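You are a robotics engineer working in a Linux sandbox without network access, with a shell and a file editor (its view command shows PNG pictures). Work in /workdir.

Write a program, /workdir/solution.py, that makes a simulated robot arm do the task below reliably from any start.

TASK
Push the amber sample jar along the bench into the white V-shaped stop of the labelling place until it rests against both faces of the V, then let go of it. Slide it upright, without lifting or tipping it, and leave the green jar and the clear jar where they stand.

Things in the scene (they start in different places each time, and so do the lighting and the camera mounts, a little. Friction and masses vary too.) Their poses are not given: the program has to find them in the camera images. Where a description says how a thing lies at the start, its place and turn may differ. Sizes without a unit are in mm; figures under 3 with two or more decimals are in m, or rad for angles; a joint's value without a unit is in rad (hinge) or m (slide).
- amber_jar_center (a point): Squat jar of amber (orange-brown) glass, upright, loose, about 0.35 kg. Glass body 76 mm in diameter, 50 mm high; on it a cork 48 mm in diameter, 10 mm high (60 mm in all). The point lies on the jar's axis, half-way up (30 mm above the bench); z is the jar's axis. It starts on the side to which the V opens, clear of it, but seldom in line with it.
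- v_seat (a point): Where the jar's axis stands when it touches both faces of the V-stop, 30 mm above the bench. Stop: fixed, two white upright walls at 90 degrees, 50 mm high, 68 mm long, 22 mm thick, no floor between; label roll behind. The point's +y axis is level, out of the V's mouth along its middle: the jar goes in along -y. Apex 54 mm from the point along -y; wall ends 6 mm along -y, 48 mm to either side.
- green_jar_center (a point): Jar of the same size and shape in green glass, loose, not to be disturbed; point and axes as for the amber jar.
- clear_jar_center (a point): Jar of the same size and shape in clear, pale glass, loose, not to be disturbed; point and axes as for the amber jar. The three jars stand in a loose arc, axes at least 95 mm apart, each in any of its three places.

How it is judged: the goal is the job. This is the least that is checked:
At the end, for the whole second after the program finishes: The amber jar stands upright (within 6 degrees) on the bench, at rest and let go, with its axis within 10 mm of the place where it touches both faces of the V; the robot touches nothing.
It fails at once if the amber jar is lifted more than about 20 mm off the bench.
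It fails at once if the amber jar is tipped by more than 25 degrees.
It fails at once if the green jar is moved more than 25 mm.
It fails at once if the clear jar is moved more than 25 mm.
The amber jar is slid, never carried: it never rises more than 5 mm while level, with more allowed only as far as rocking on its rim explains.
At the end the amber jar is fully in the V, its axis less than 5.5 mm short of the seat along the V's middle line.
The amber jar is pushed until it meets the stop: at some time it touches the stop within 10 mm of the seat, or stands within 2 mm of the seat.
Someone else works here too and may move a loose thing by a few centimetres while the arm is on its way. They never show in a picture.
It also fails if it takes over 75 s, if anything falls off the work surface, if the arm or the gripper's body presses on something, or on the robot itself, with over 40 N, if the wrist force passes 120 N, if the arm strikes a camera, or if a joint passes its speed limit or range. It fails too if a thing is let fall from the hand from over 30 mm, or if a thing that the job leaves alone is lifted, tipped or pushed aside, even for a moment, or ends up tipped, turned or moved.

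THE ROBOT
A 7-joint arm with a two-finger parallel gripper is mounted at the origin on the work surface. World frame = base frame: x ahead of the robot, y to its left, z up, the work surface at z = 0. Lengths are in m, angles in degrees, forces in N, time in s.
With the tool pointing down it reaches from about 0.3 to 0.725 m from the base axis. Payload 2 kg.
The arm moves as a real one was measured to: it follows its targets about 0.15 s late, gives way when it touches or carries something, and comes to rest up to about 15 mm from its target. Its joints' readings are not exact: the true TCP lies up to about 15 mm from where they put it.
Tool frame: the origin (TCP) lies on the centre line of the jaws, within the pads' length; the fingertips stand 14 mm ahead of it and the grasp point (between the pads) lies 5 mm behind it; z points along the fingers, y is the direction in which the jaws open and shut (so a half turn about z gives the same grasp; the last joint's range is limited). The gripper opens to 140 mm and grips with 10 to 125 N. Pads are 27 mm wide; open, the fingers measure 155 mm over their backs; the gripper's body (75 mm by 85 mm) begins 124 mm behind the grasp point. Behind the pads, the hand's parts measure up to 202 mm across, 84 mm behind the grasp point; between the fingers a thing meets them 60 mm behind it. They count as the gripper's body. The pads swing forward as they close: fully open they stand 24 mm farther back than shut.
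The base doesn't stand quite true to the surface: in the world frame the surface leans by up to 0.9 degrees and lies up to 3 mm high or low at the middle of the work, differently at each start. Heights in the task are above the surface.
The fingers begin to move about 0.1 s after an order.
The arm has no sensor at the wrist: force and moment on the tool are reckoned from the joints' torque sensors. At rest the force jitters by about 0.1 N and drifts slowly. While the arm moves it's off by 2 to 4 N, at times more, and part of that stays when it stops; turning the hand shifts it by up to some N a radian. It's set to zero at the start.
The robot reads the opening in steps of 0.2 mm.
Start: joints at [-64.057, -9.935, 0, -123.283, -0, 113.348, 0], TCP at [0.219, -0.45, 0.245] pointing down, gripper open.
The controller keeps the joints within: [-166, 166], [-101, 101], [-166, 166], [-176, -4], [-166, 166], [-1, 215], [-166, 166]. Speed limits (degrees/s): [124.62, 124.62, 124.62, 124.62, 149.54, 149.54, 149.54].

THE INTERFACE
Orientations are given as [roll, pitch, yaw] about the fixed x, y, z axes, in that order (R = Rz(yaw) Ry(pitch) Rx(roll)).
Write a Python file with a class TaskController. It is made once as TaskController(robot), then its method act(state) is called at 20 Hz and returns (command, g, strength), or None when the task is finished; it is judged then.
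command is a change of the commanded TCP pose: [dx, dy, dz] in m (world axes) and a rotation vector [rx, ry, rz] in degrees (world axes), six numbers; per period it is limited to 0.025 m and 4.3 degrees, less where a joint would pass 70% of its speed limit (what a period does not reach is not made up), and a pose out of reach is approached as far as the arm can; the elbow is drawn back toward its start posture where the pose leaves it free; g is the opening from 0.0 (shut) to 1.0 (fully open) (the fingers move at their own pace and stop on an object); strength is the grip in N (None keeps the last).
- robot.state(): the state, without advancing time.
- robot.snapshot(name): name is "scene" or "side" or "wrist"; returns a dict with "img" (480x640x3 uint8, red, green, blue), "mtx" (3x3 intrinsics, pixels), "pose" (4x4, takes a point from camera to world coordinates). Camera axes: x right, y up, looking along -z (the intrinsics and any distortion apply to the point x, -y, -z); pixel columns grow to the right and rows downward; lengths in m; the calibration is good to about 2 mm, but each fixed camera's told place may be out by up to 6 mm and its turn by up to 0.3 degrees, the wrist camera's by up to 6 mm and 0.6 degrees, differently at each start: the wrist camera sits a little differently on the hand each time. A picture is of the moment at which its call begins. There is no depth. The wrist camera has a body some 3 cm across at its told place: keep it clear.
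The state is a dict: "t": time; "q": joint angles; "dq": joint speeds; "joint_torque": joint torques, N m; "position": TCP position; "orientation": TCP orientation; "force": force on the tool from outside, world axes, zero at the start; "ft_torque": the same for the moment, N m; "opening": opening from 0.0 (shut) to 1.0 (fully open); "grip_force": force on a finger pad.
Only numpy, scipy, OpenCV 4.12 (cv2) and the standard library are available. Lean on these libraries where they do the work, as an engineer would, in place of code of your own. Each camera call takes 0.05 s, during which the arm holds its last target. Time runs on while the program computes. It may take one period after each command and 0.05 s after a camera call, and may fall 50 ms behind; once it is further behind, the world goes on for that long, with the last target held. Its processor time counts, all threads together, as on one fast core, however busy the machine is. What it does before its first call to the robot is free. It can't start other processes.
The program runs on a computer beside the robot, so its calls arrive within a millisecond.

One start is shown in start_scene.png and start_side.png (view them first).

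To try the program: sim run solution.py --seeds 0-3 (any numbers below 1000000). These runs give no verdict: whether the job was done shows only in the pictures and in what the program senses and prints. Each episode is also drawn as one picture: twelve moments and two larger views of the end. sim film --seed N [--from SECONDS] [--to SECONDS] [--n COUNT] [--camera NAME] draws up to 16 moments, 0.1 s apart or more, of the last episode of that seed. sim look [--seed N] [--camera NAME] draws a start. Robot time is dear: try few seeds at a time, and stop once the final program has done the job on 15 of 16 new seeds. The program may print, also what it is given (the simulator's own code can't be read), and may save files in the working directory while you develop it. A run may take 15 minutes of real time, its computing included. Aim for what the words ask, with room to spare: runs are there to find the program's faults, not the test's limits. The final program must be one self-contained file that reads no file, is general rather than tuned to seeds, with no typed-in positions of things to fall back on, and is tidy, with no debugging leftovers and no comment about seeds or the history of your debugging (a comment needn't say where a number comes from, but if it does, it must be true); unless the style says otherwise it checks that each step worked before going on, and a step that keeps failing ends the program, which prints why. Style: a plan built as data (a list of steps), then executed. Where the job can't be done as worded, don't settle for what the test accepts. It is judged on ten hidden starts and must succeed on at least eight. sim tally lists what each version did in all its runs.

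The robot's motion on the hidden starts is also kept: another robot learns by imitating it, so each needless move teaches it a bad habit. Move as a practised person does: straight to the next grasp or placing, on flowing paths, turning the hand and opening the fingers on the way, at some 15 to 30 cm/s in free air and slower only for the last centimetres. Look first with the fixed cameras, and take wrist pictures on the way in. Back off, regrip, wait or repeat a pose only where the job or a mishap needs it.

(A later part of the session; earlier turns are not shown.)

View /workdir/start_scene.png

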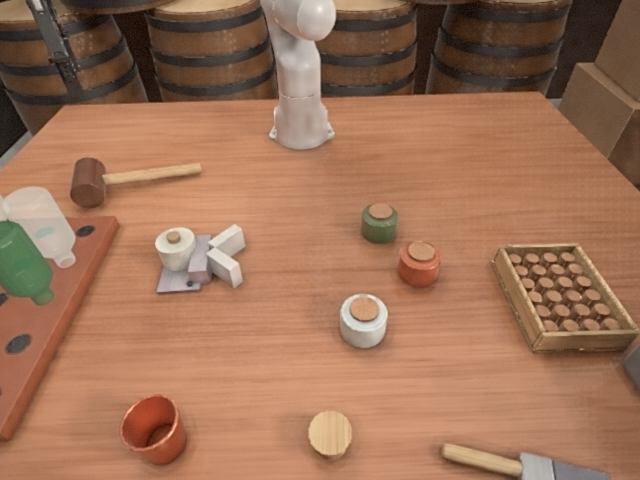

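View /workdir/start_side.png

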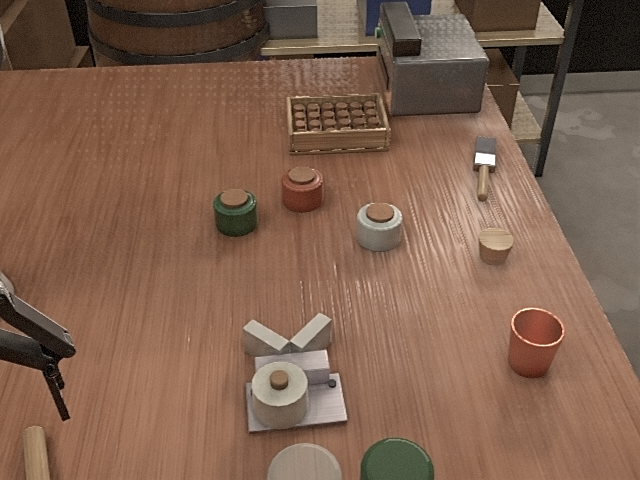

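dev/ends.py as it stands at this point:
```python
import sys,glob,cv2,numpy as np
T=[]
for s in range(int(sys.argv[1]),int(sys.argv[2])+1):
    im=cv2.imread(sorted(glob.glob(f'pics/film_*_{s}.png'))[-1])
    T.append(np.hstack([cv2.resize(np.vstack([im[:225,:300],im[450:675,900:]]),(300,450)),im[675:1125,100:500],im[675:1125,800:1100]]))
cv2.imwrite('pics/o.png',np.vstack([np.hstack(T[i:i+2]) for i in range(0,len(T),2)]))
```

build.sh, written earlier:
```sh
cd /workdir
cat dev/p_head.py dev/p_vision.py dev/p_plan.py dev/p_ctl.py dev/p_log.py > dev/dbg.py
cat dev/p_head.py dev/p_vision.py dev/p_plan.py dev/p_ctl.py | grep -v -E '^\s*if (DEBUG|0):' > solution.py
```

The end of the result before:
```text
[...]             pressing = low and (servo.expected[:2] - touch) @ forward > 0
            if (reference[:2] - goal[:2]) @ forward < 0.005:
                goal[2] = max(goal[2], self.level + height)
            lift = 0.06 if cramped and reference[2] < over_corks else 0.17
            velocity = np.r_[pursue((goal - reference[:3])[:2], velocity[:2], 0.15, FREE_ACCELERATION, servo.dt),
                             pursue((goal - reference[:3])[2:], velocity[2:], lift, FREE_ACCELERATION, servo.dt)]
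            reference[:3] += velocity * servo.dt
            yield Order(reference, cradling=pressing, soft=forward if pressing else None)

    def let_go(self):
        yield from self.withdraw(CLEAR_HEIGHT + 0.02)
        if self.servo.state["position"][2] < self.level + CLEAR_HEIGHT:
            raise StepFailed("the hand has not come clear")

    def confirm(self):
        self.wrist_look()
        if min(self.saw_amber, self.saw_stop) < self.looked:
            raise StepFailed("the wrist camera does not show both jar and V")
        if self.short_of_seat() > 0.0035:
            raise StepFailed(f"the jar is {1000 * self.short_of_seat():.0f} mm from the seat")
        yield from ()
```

```bash
cd /workdir && sim run solution.py --seeds 3001-3004 2>&1 | tee data/final_a.txt
```

```text
seed 3001: ran (9.46 s, 0.21 s of it while the program computed)
  peaks (forces smoothed over 0.04 s; joint_speed as a share of its limit): {'wrist_N': 8.95, 'joint_speed': 0.35}
  printed:
    Done: the amber jar stands in the V.
seed 3002: ran (9.04 s, 0.19 s of it while the program computed)
  peaks (forces smoothed over 0.04 s; joint_speed as a share of its limit): {'wrist_N': 8.88, 'joint_speed': 0.35}
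  printed:
    Done: the amber jar stands in the V.
seed 3003: ran (9.17 s, 0.38 s of it while the program computed)
  peaks (forces smoothed over 0.04 s; joint_speed as a share of its limit): {'wrist_N': 13.19, 'joint_speed': 0.33}
  printed:
    Done: the amber jar stands in the V.
seed 3004: ran (2.13 s, 0.53 s of it while the program computed)
  peaks (forces smoothed over 0.04 s; joint_speed as a share of its limit): {'wrist_N': 0.09, 'joint_speed': 0.0}
  printed:
    Could not find the jars and the V, and plan the route: there is no free way from the amber jar to the V.
    Could not find the jars and the V, and plan the route: there is no free way from the amber jar to the V.
    Could not find the jars and the V, and plan the route: there is no free way from the amber jar to the V.
    Stopped: that step failed 3 times.
seed 3001 drawn, picture: /workdir/pics/film_39_3001.png
seed 3002 drawn, picture: /workdir/pics/film_39_3002.png
seed 3003 drawn, picture: /workdir/pics/film_39_3003.png
4 run
```

```bash
cd /workdir && sim look --seed 3004; sim look --seed 3004 --camera side; ls pics | tail; cat dev/snap.py; ls dev data | head -100
```

```text
picture: /workdir/pics/look_30.png
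picture: /workdir/pics/look_31.png
look_31.png
look_4.png
look_5.png
look_6.png
look_7.png
look_8.png
look_9.png
m.png
o.png
w.png
import pickle, glob
class TaskController:
    def __init__(s, robot): s.r = robot
    def act(s, st):
        d = {n: s.r.snapshot(n) for n in ("scene","side","wrist")}
        d["state"] = st
        n = len(glob.glob("/workdir/data/snap_*.pkl"))
        import hashlib
        h = hashlib.md5(d["scene"]["pose"].tobytes()).hexdigest()[:6]
        pickle.dump(d, open(f"/workdir/data/snap_{h}.pkl","wb"))
        print(h)
        return None
data:
P.npy
exp.pkl
final_a.txt
o1.txt
o2.txt
o3.txt
o4.txt
old
run_0148db.pkl
run_08eb68.pkl
run_0d25b4.pkl
run_23d9eb.pkl
run_5feac1.pkl
run_7a7fb2.pkl
run_8c05be.pkl
run_93f06d.pkl
run_a5fcb4.pkl
run_f36d25.pkl
s0.pkl
s1.pkl
s2.pkl
s3.pkl
s4.pkl
s5.pkl
s6.pkl
s7.pkl

dev:
arm.py
build.sh
cl.py
dbg.py
ends.py
exp.py
fault.py
fr.py
fr2.py
jdata.py
jfit.py
jfit2.py
jmodel.py
lag.py
p_ctl.py
p_exp.py
p_head.py
p_log.py
p_plan.py
p_vision.py
show.py
show2.py
snap.py
sum.py
t1.py
t10.py
t11.py
t12.py
t13.py
t14.py
t2.py
t3.py
t4.py
t5.py
t6.py
t7.py
t8.py
t9.py
v1.py
v2.py
v3.py
```

View /workdir/pics/look_30.png

View /workdir/pics/look_31.png

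```bash
cd /workdir && sim run dev/snap.py --seeds 3004; cat dev/t14.py; cat dev/t13.py; cat dev/build.sh
```

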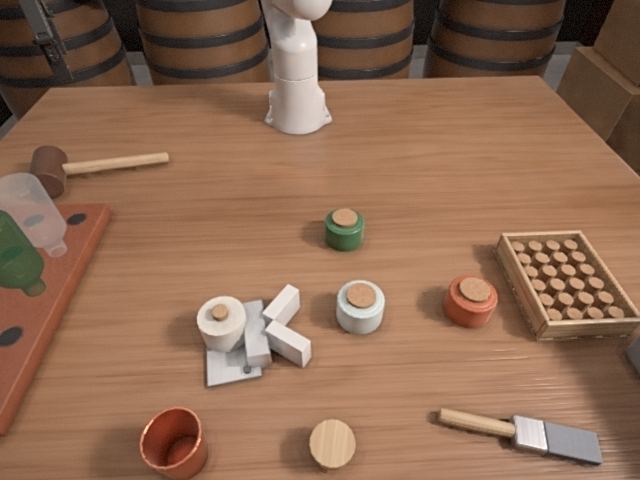

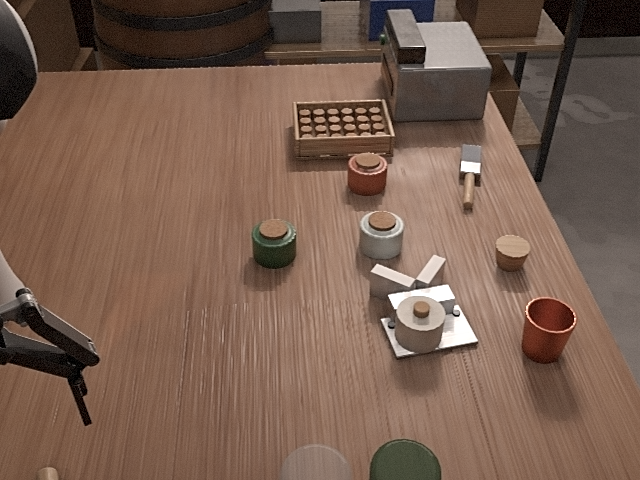

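```text
seed 3004: ran (1.45 s)
  peaks (forces smoothed over 0.04 s; joint_speed as a share of its limit): {'wrist_N': 0.09, 'joint_speed': 0.0}
  printed:
    74a3d0
1 run
import pickle,glob
DEBUG=False
exec((open('dev/p_head.py').read()+open('dev/p_vision.py').read()+open('dev/p_plan.py').read()).replace('if 0:','if 1:'))
S=[[d['scene'],d['side']] for d in [pickle.load(open(f'data/s{i}.pkl','rb')) for i in range(8)]]
for f in sorted(glob.glob('data/run_*')):
    sh=pickle.load(open(f,'rb'))['shots']; S+=[[sh[i-1][2],sh[i][2]] for i,s in enumerate(sh) if s[0]=='side'][:3] if not f[9:15] in '08eb68 7a7fb2' else []
for s in S: b=survey([View(x) for x in s]); print('  ',(b.jars[:,:2]*1e3).round().tolist())
import sys; sys.path.insert(0,'.')
import pickle,numpy as np,solution as S,cv2
sh=pickle.load(open('data/run_f36d25.pkl','rb'))['shots']; k=[i for i,s in enumerate(sh) if s[0]=='side']
cv2.imwrite('pics/o.png',np.hstack([sh[k[2]-1][2]['img'],sh[k[2]][2]['img']])[...,::-1])
for i in k:
    V=[S.View(sh[j][2]) for j in(i-1,i)]; st=S.spot_stop(V)
    P=np.array([[x,y,0] for x in np.arange(.50,.55,.005) for y in np.arange(-.19,-.11,.005)]); print(st.round(3),[S.jar_likeness(v,True,P).max().round(2) for v in V],[S.fit_jar(v,True,P[S.jar_likeness(v,True,P).argmax()],1e-4) for v in V])
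cd /workdir
cat dev/p_head.py dev/p_vision.py dev/p_plan.py dev/p_ctl.py dev/p_log.py > dev/dbg.py
cat dev/p_head.py dev/p_vision.py dev/p_plan.py dev/p_ctl.py | grep -v -E '^\s*if (DEBUG|0):' > solution.py
```

```bash
cd /workdir && cat > dev/t15.py <<'E'
import sys; sys.path.insert(0,'.')
import pickle,numpy as np,solution as S,cv2
d=pickle.load(open('data/snap_74a3d0.pkl','rb'))
V=[S.View(d[n]) for n in ('scene','side')]
b=S.survey(V)
print(b.jars.round(4),b.stop.round(4),np.degrees(b.inward))
print('local',S.turn(b.jars[:,:2]-b.stop[:2],-b.stop[3]).round(4))
print('wall dist',S.stop_distance(b.jars[:,:2],b.stop)-.038)
for v in V:
    print([S.fit_jar(v,k==0,j,1e-4) for k,j in enumerate(b.jars)], S.fit_stop(v,b.stop,1e-4,.2,(6,3,2)))
loose,fixed=b.room(S.MAP_POINTS),b.room_at_stop(S.MAP_POINTS)
im=np.full(loose.shape+(3,),255,np.uint8)
im[np.minimum(loose,fixed)<.038]=(200,220,255); im[loose<=0]=(0,140,0); im[fixed<=0]=(90,90,90)
im[np.linalg.norm(S.MAP_POINTS-b.jars[0,:2],axis=-1)<.038]=(0,120,230)
im[np.abs(np.linalg.norm(S.MAP_POINTS,axis=-1)-.74)<.001]=0
cv2.imwrite('pics/o.png',cv2.resize(im,None,fx=3,fy=3,interpolation=cv2.INTER_NEAREST))
E
python3 dev/t15.py
```

View /workdir/pics/o.png

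```text
[[0.6505 0.2877 0.    ]
 [0.6528 0.1077 0.    ]
 [0.466  0.0962 0.    ]] [0.678  0.02   0.     0.1732] 279.922976745508
local [[ 0.019   0.2684]
 [-0.0098  0.0907]
 [-0.1957  0.1115]]
wall dist [0.23762683 0.06566911 0.14928227]
[(array([6.50444188e-01, 2.87140023e-01, 2.53072530e-07]), np.float64(0.5633802816901409)), (array([6.51113639e-01, 1.04980290e-01, 1.58233228e-06]), np.float64(0.8428571428571429)), (array([4.63797185e-01, 9.52649323e-02, 2.15984432e-07]), np.float64(0.7142857142857143))] (array([6.76722765e-01, 1.91726273e-02, 1.19115977e-07, 1.74818382e-01]), np.float64(0.8142857142857143))
[(array([6.50648156e-01, 2.88293075e-01, 3.49824273e-07]), np.float64(0.5)), (array([6.54265076e-01, 1.10328115e-01, 9.15305465e-07]), np.float64(0.5882352941176471)), (array([4.68226450e-01, 9.71364912e-02, 4.09972411e-08]), np.float64(0.5882352941176471))] (array([6.79352733e-01, 2.08133012e-02, 1.86392301e-07, 1.79517556e-01]), np.float64(0.35714285714285715))
```

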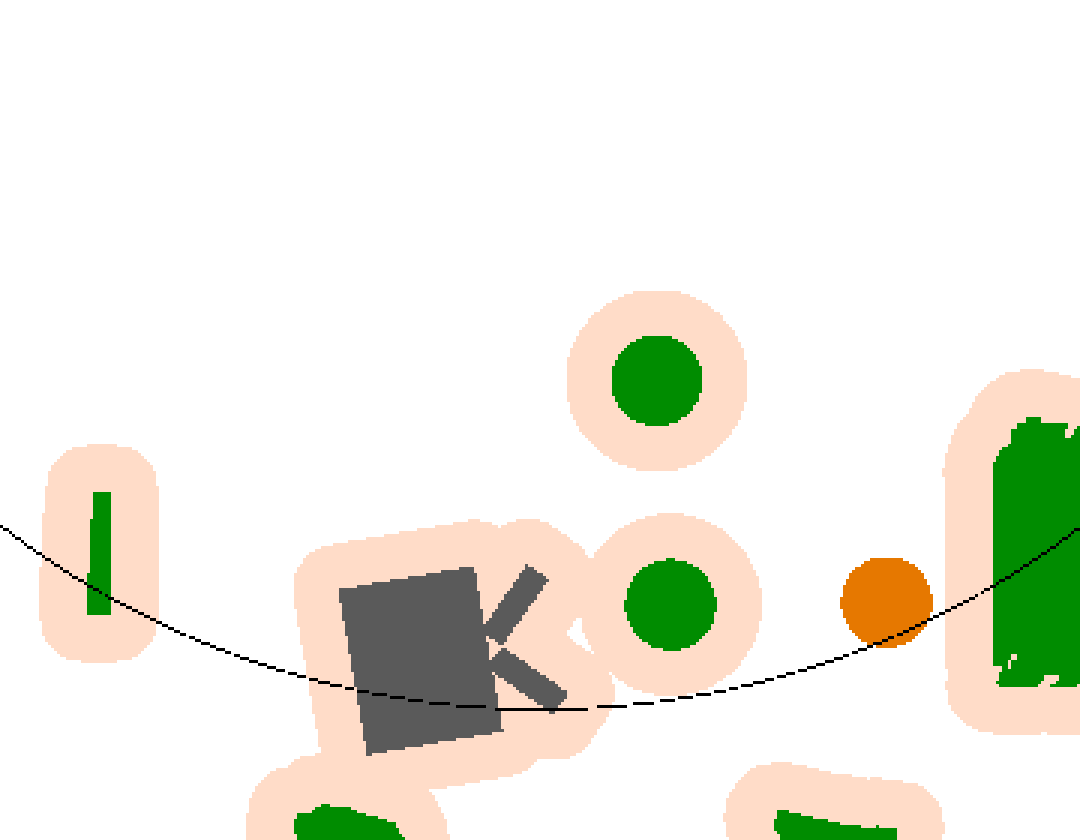

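```bash
cd /workdir && sim run solution.py --seeds 3005-3008 2>&1 | tee data/final_b.txt; python3 dev/ends.py 3001 3008
```

View /workdir/pics/o.png

```text
seed 3005: ran (9.32 s, 0.28 s of it while the program computed)
  peaks (forces smoothed over 0.04 s; joint_speed as a share of its limit): {'wrist_N': 6.13, 'joint_speed': 0.46}; upsets: ['amber_jar was moved 35 mm at 2.9 s']
  printed:
    Done: the amber jar stands in the V.
seed 3006: ran (10.64 s, 0.29 s of it while the program computed)
  peaks (forces smoothed over 0.04 s; joint_speed as a share of its limit): {'wrist_N': 10.14, 'joint_speed': 0.49}; upsets: ['amber_jar was moved 27 mm at 2.6 s']
  printed:
    Done: the amber jar stands in the V.
seed 3007: ran (9.43 s, 0.23 s of it while the program computed)
  peaks (forces smoothed over 0.04 s; joint_speed as a share of its limit): {'wrist_N': 12.05, 'joint_speed': 0.48}; upsets: ['amber_jar was moved 22 mm at 2.7 s']
  printed:
    Done: the amber jar stands in the V.
seed 3008: ran (9.22 s, 0.17 s of it while the program computed)
  peaks (forces smoothed over 0.04 s; joint_speed as a share of its limit): {'wrist_N': 7.43, 'joint_speed': 0.33}; upsets: ['amber_jar was moved 26 mm at 2.7 s']
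  printed:
    Done: the amber jar stands in the V.
seed 3005 drawn, picture: /workdir/pics/film_44_3005.png
seed 3006 drawn, picture: /workdir/pics/film_44_3006.png
seed 3007 drawn, picture: /workdir/pics/film_44_3007.png
seed 3008 drawn, picture: /workdir/pics/film_44_3008.png
4 run
Traceback (most recent call last):
  File "/workdir/dev/ends.py", line 4, in <module>
    im=cv2.imread(sorted(glob.glob(f'pics/film_*_{s}.png'))[-1])
                  ~~~~~~~~~~~~~~~~~~~~~~~~~~~~~~~~~~~~~~~~~^^^^
IndexError: list index out of range
```

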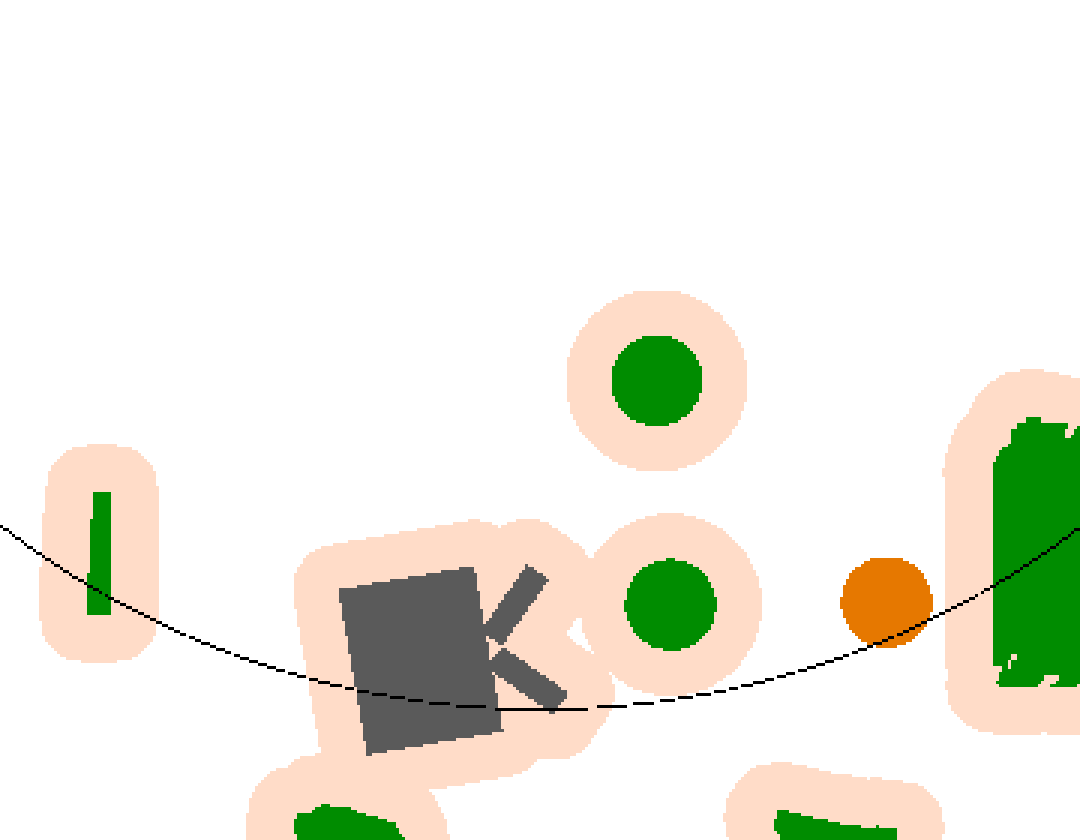

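```bash
cd /workdir && cat dev/ends.py; sed -i "s|^\(\s*\)im=cv2.imread(sorted(glob.glob(f'pics/film_\*_{s}.png'))\[-1\])|\1f=sorted(glob.glob(f'pics/film_*_{s}.png')); im=cv2.imread(f[-1]) if f else im*0|" dev/ends.py && python3 dev/ends.py 3001 3008
```

View /workdir/pics/o.png

```text
import sys,glob,cv2,numpy as np
T=[]
for s in range(int(sys.argv[1]),int(sys.argv[2])+1):
    im=cv2.imread(sorted(glob.glob(f'pics/film_*_{s}.png'))[-1])
    T.append(np.hstack([cv2.resize(np.vstack([im[:225,:300],im[450:675,900:]]),(300,450)),im[675:1125,100:500],im[675:1125,800:1100]]))
cv2.imwrite('pics/o.png',np.vstack([np.hstack(T[i:i+2]) for i in range(0,len(T),2)]))
```

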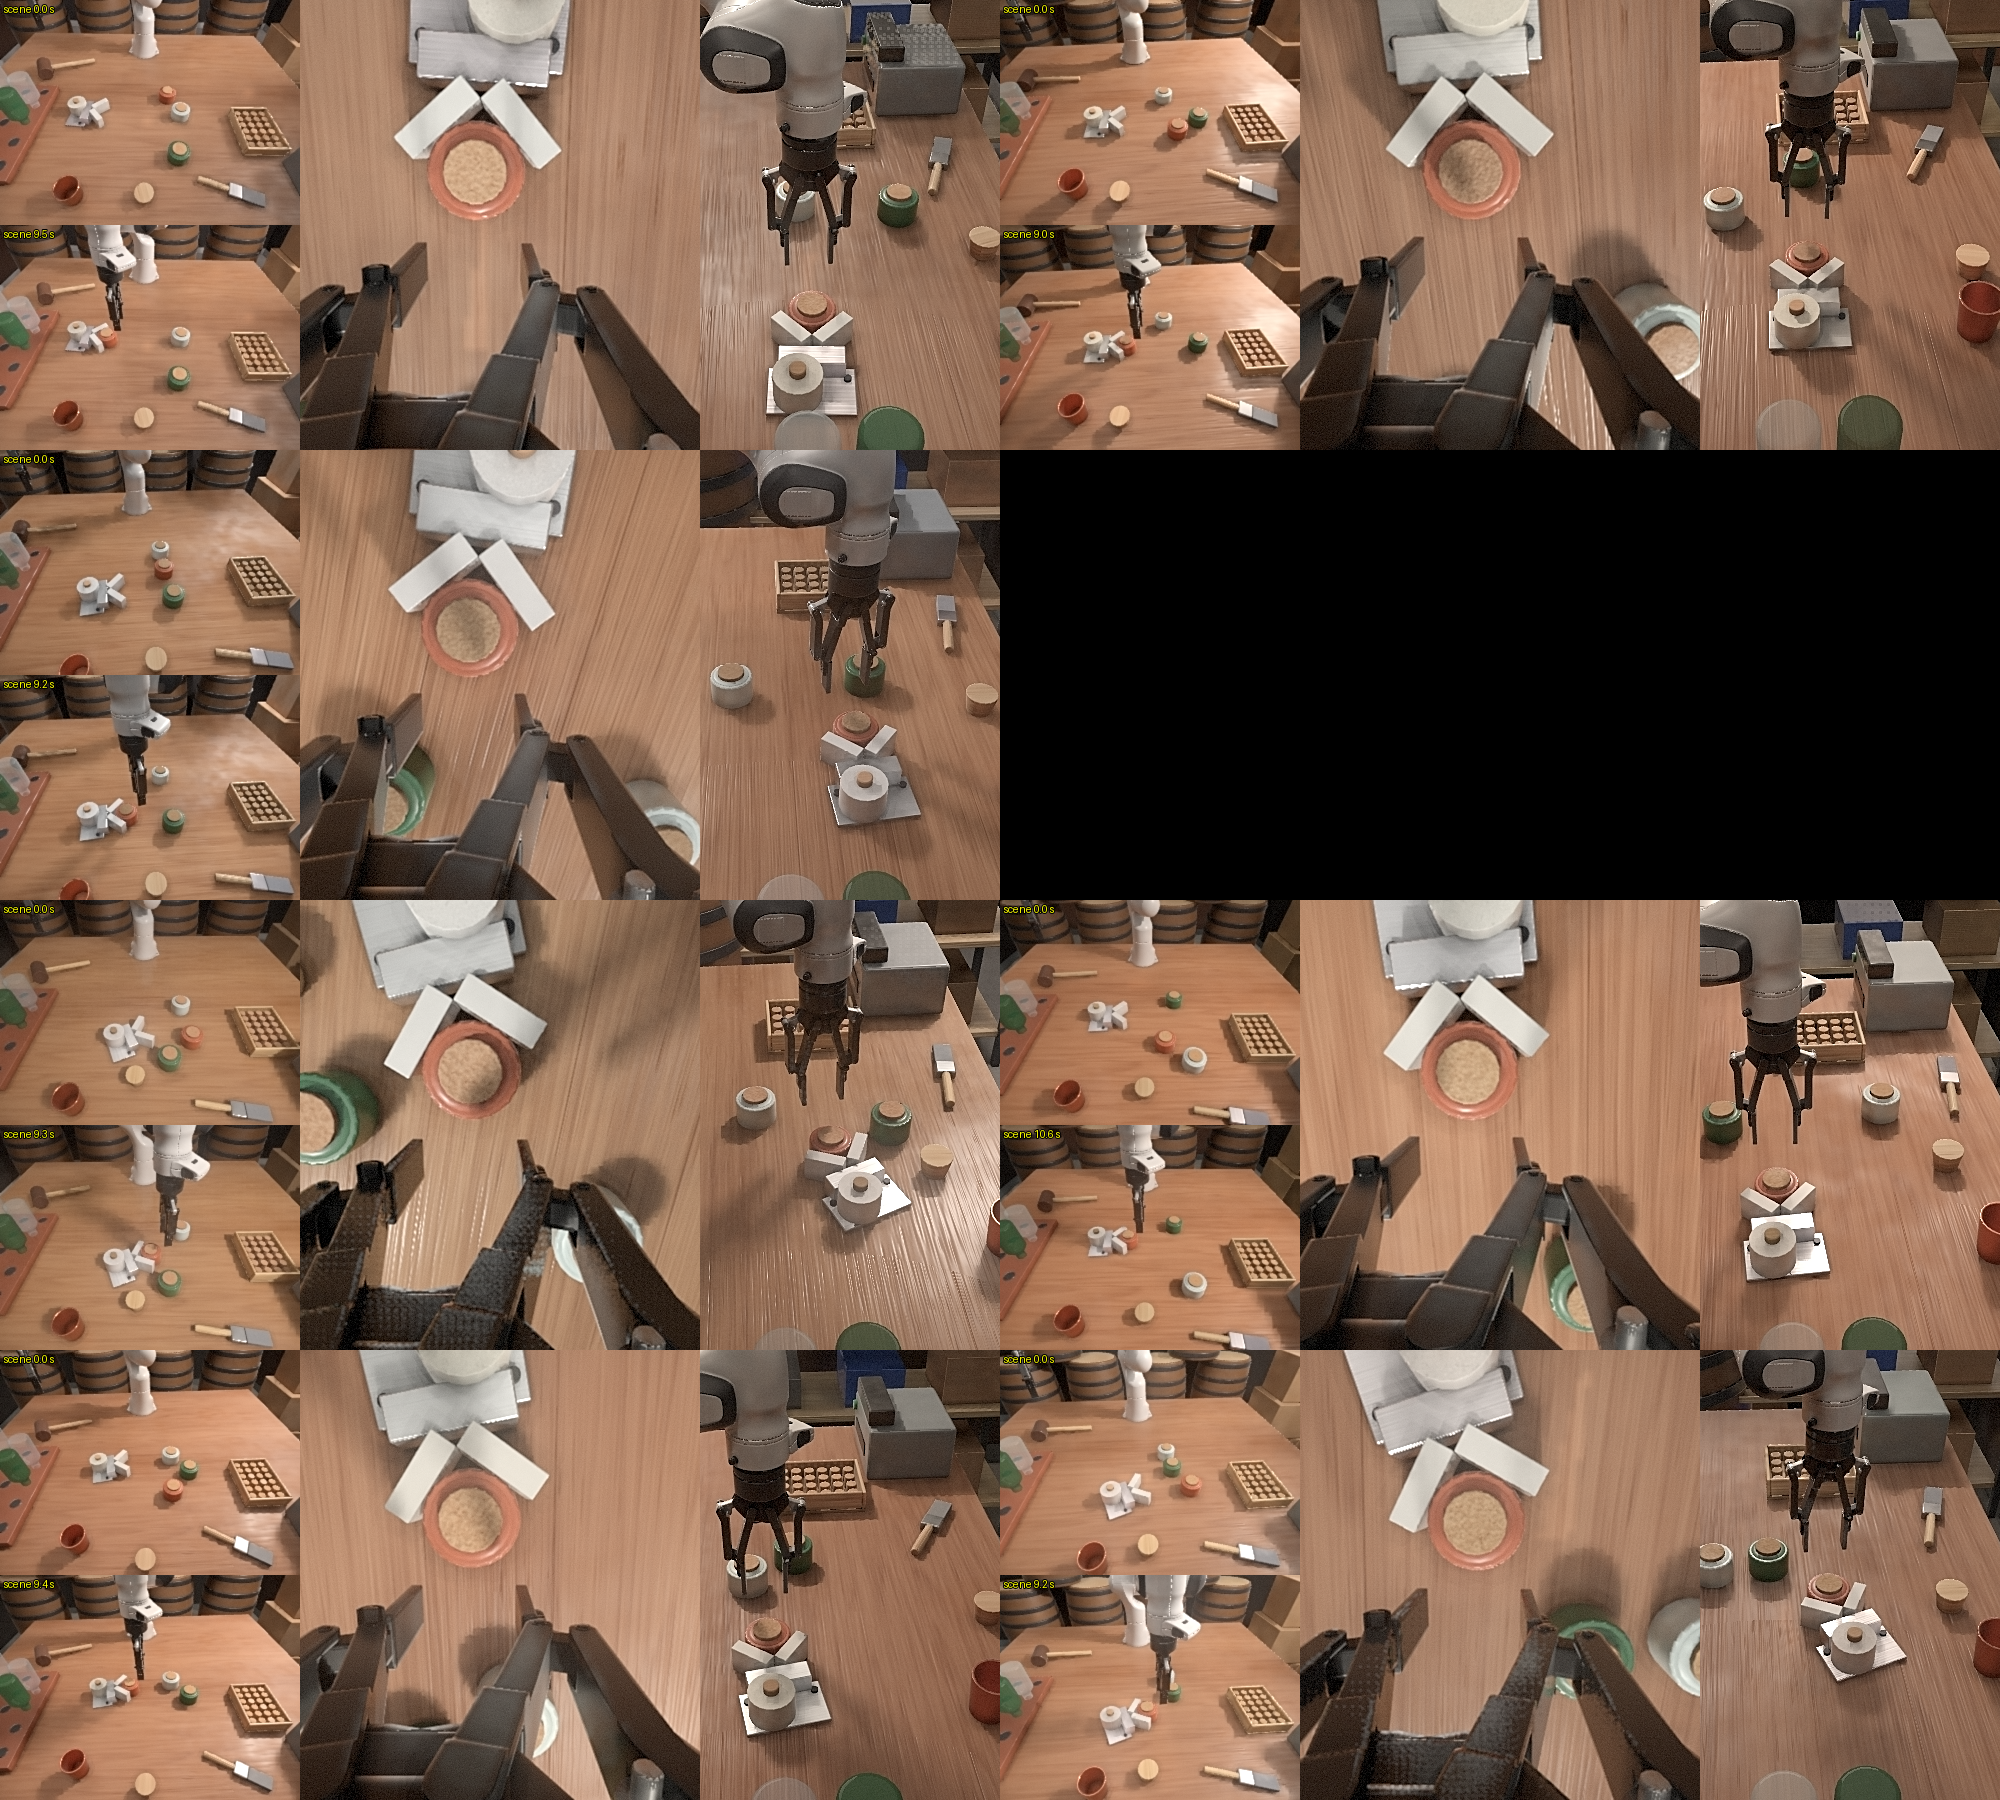

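```bash
cd /workdir && sim run solution.py --seeds 3009-3012 2>&1 | tee data/final_c.txt
```

```text
seed 3009: ran (11.43 s, 0.28 s of it while the program computed)
  peaks (forces smoothed over 0.04 s; joint_speed as a share of its limit): {'wrist_N': 11.32, 'joint_speed': 0.34}; upsets: ['amber_jar was moved 21 mm at 2.8 s']
  printed:
    Done: the amber jar stands in the V.
seed 3010: ran (10.55 s, 0.2 s of it while the program computed)
  peaks (forces smoothed over 0.04 s; joint_speed as a share of its limit): {'wrist_N': 14.34, 'joint_speed': 0.36}; upsets: ['amber_jar was moved 18 mm at 2.5 s']
  printed:
    Done: the amber jar stands in the V.
seed 3011: ran (9.81 s, 0.21 s of it while the program computed)
  peaks (forces smoothed over 0.04 s; joint_speed as a share of its limit): {'wrist_N': 16.95, 'joint_speed': 0.32}; upsets: ['amber_jar was moved 27 mm at 2.2 s']
  printed:
    Done: the amber jar stands in the V.
seed 3012: ran (9.57 s, 0.23 s of it while the program computed)
  peaks (forces smoothed over 0.04 s; joint_speed as a share of its limit): {'wrist_N': 9.45, 'joint_speed': 0.49}
  printed:
    Done: the amber jar stands in the V.
seed 3009 drawn, picture: /workdir/pics/film_48_3009.png
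seed 3010 drawn, picture: /workdir/pics/film_48_3010.png
seed 3011 drawn, picture: /workdir/pics/film_48_3011.png
seed 3012 drawn, picture: /workdir/pics/film_48_3012.png
4 run
```

```bash
cd /workdir && sim run solution.py --seeds 3013-3016 2>&1 | tee data/final_d.txt; python3 dev/ends.py 3009 3016; sim tally | tail -4; md5sum solution.py
```

View /workdir/pics/o.png

```text
seed 3013: ran (9.12 s, 0.17 s of it while the program computed)
  peaks (forces smoothed over 0.04 s; joint_speed as a share of its limit): {'wrist_N': 8.81, 'joint_speed': 0.43}
  printed:
    Done: the amber jar stands in the V.
seed 3014: ran (8.7 s, 0.2 s of it while the program computed)
  peaks (forces smoothed over 0.04 s; joint_speed as a share of its limit): {'wrist_N': 9.95, 'joint_speed': 0.36}; upsets: ['amber_jar was moved 22 mm at 2.3 s']
  printed:
    Done: the amber jar stands in the V.
seed 3015: ran (9.37 s, 0.17 s of it while the program computed)
  peaks (forces smoothed over 0.04 s; joint_speed as a share of its limit): {'wrist_N': 9.44, 'joint_speed': 0.35}; upsets: ['amber_jar was moved 17 mm at 2.3 s']
  printed:
    Done: the amber jar stands in the V.
seed 3016: ran (9.22 s, 0.28 s of it while the program computed)
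  peaks (forces smoothed over 0.04 s; joint_speed as a share of its limit): {'wrist_N': 8.83, 'joint_speed': 0.31}; upsets: ['amber_jar was moved 30 mm at 2.4 s']
  printed:
    Done: the amber jar stands in the V.
seed 3013 drawn, picture: /workdir/pics/film_52_3013.png
seed 3014 drawn, picture: /workdir/pics/film_52_3014.png
seed 3015 drawn, picture: /workdir/pics/film_52_3015.png
seed 3016 drawn, picture: /workdir/pics/film_52_3016.png
4 run
version 9, solution.py: 8 runs, on seeds 2001-2008; peak wrist force 26 N, highest fall 0 mm, largest shift of a thing to be left alone 0 mm
version 10, dev/dbg.py: 1 runs, on seeds 2006; peak wrist force 25 N, highest fall 0 mm, largest shift of a thing to be left alone 0 mm
version 11, dev/dbg.py: 2 runs, on seeds 2003,2006; peak wrist force 12 N, highest fall 0 mm, largest shift of a thing to be left alone 0 mm
version 12, solution.py as it stands: 16 runs, on seeds 3001-3016; peak wrist force 17 N, highest fall 0 mm, largest shift of a thing to be left alone 0 mm
06d6c3d949331260910f1c9f4c9c6a12  solution.py
```

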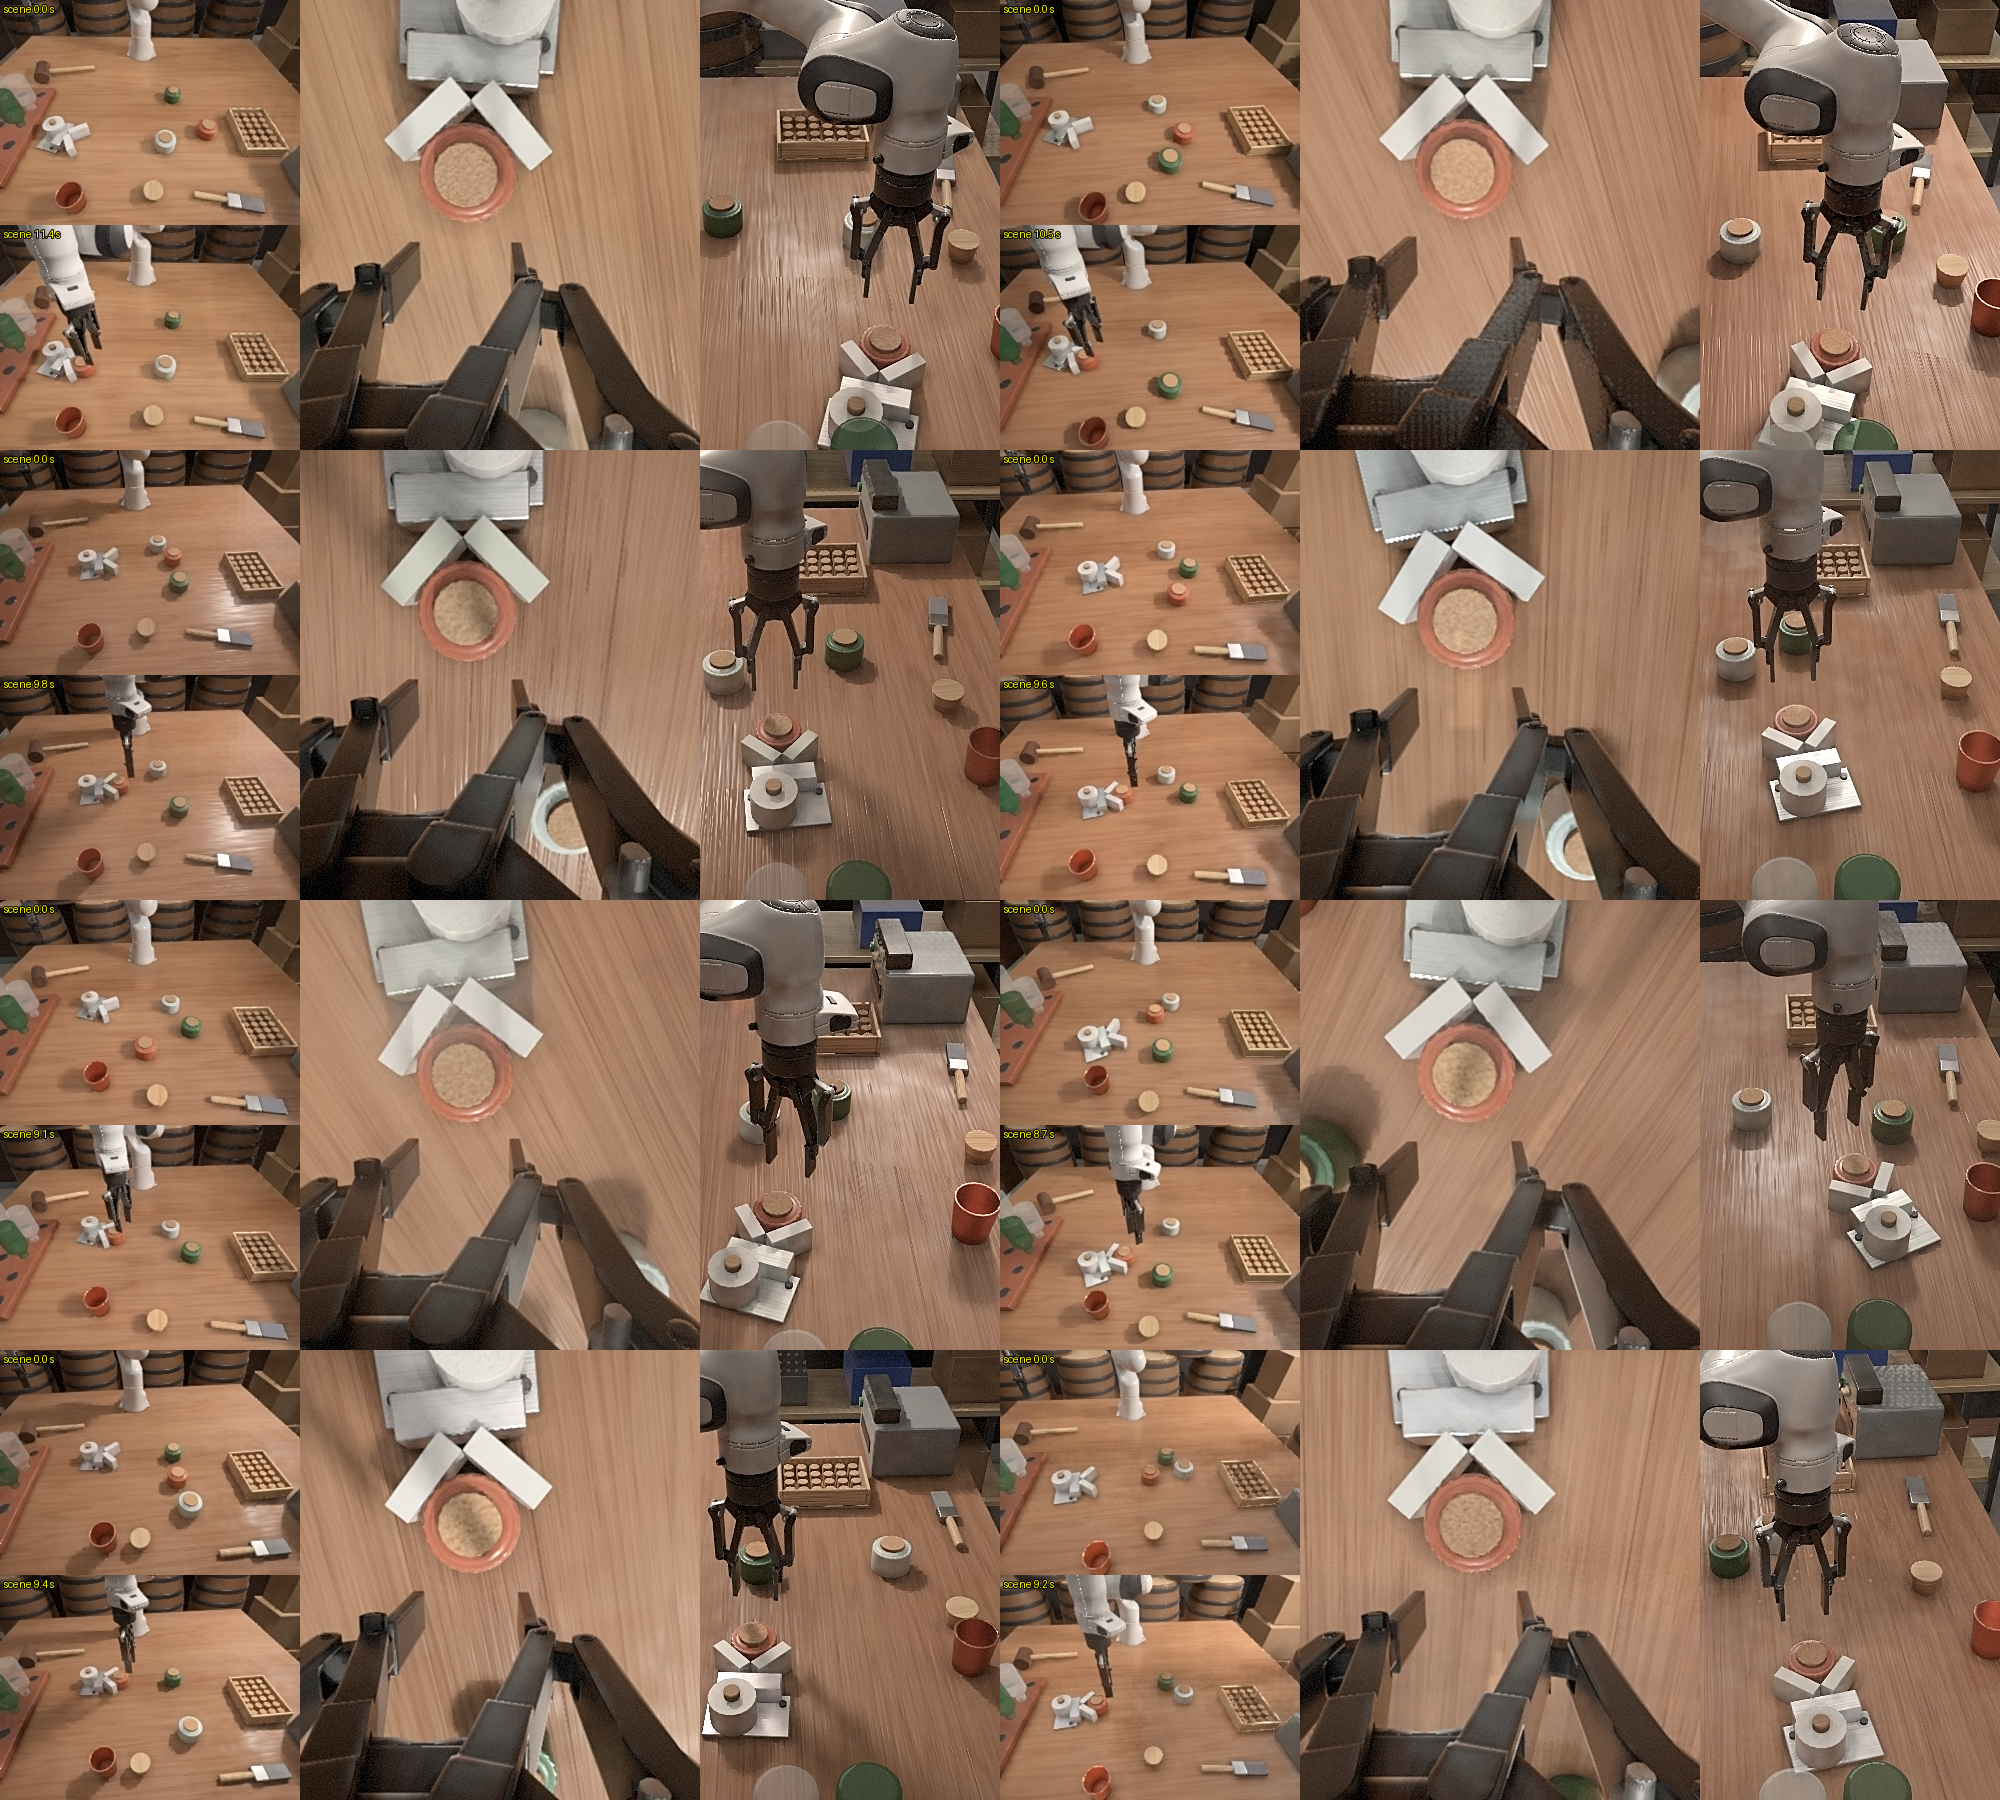

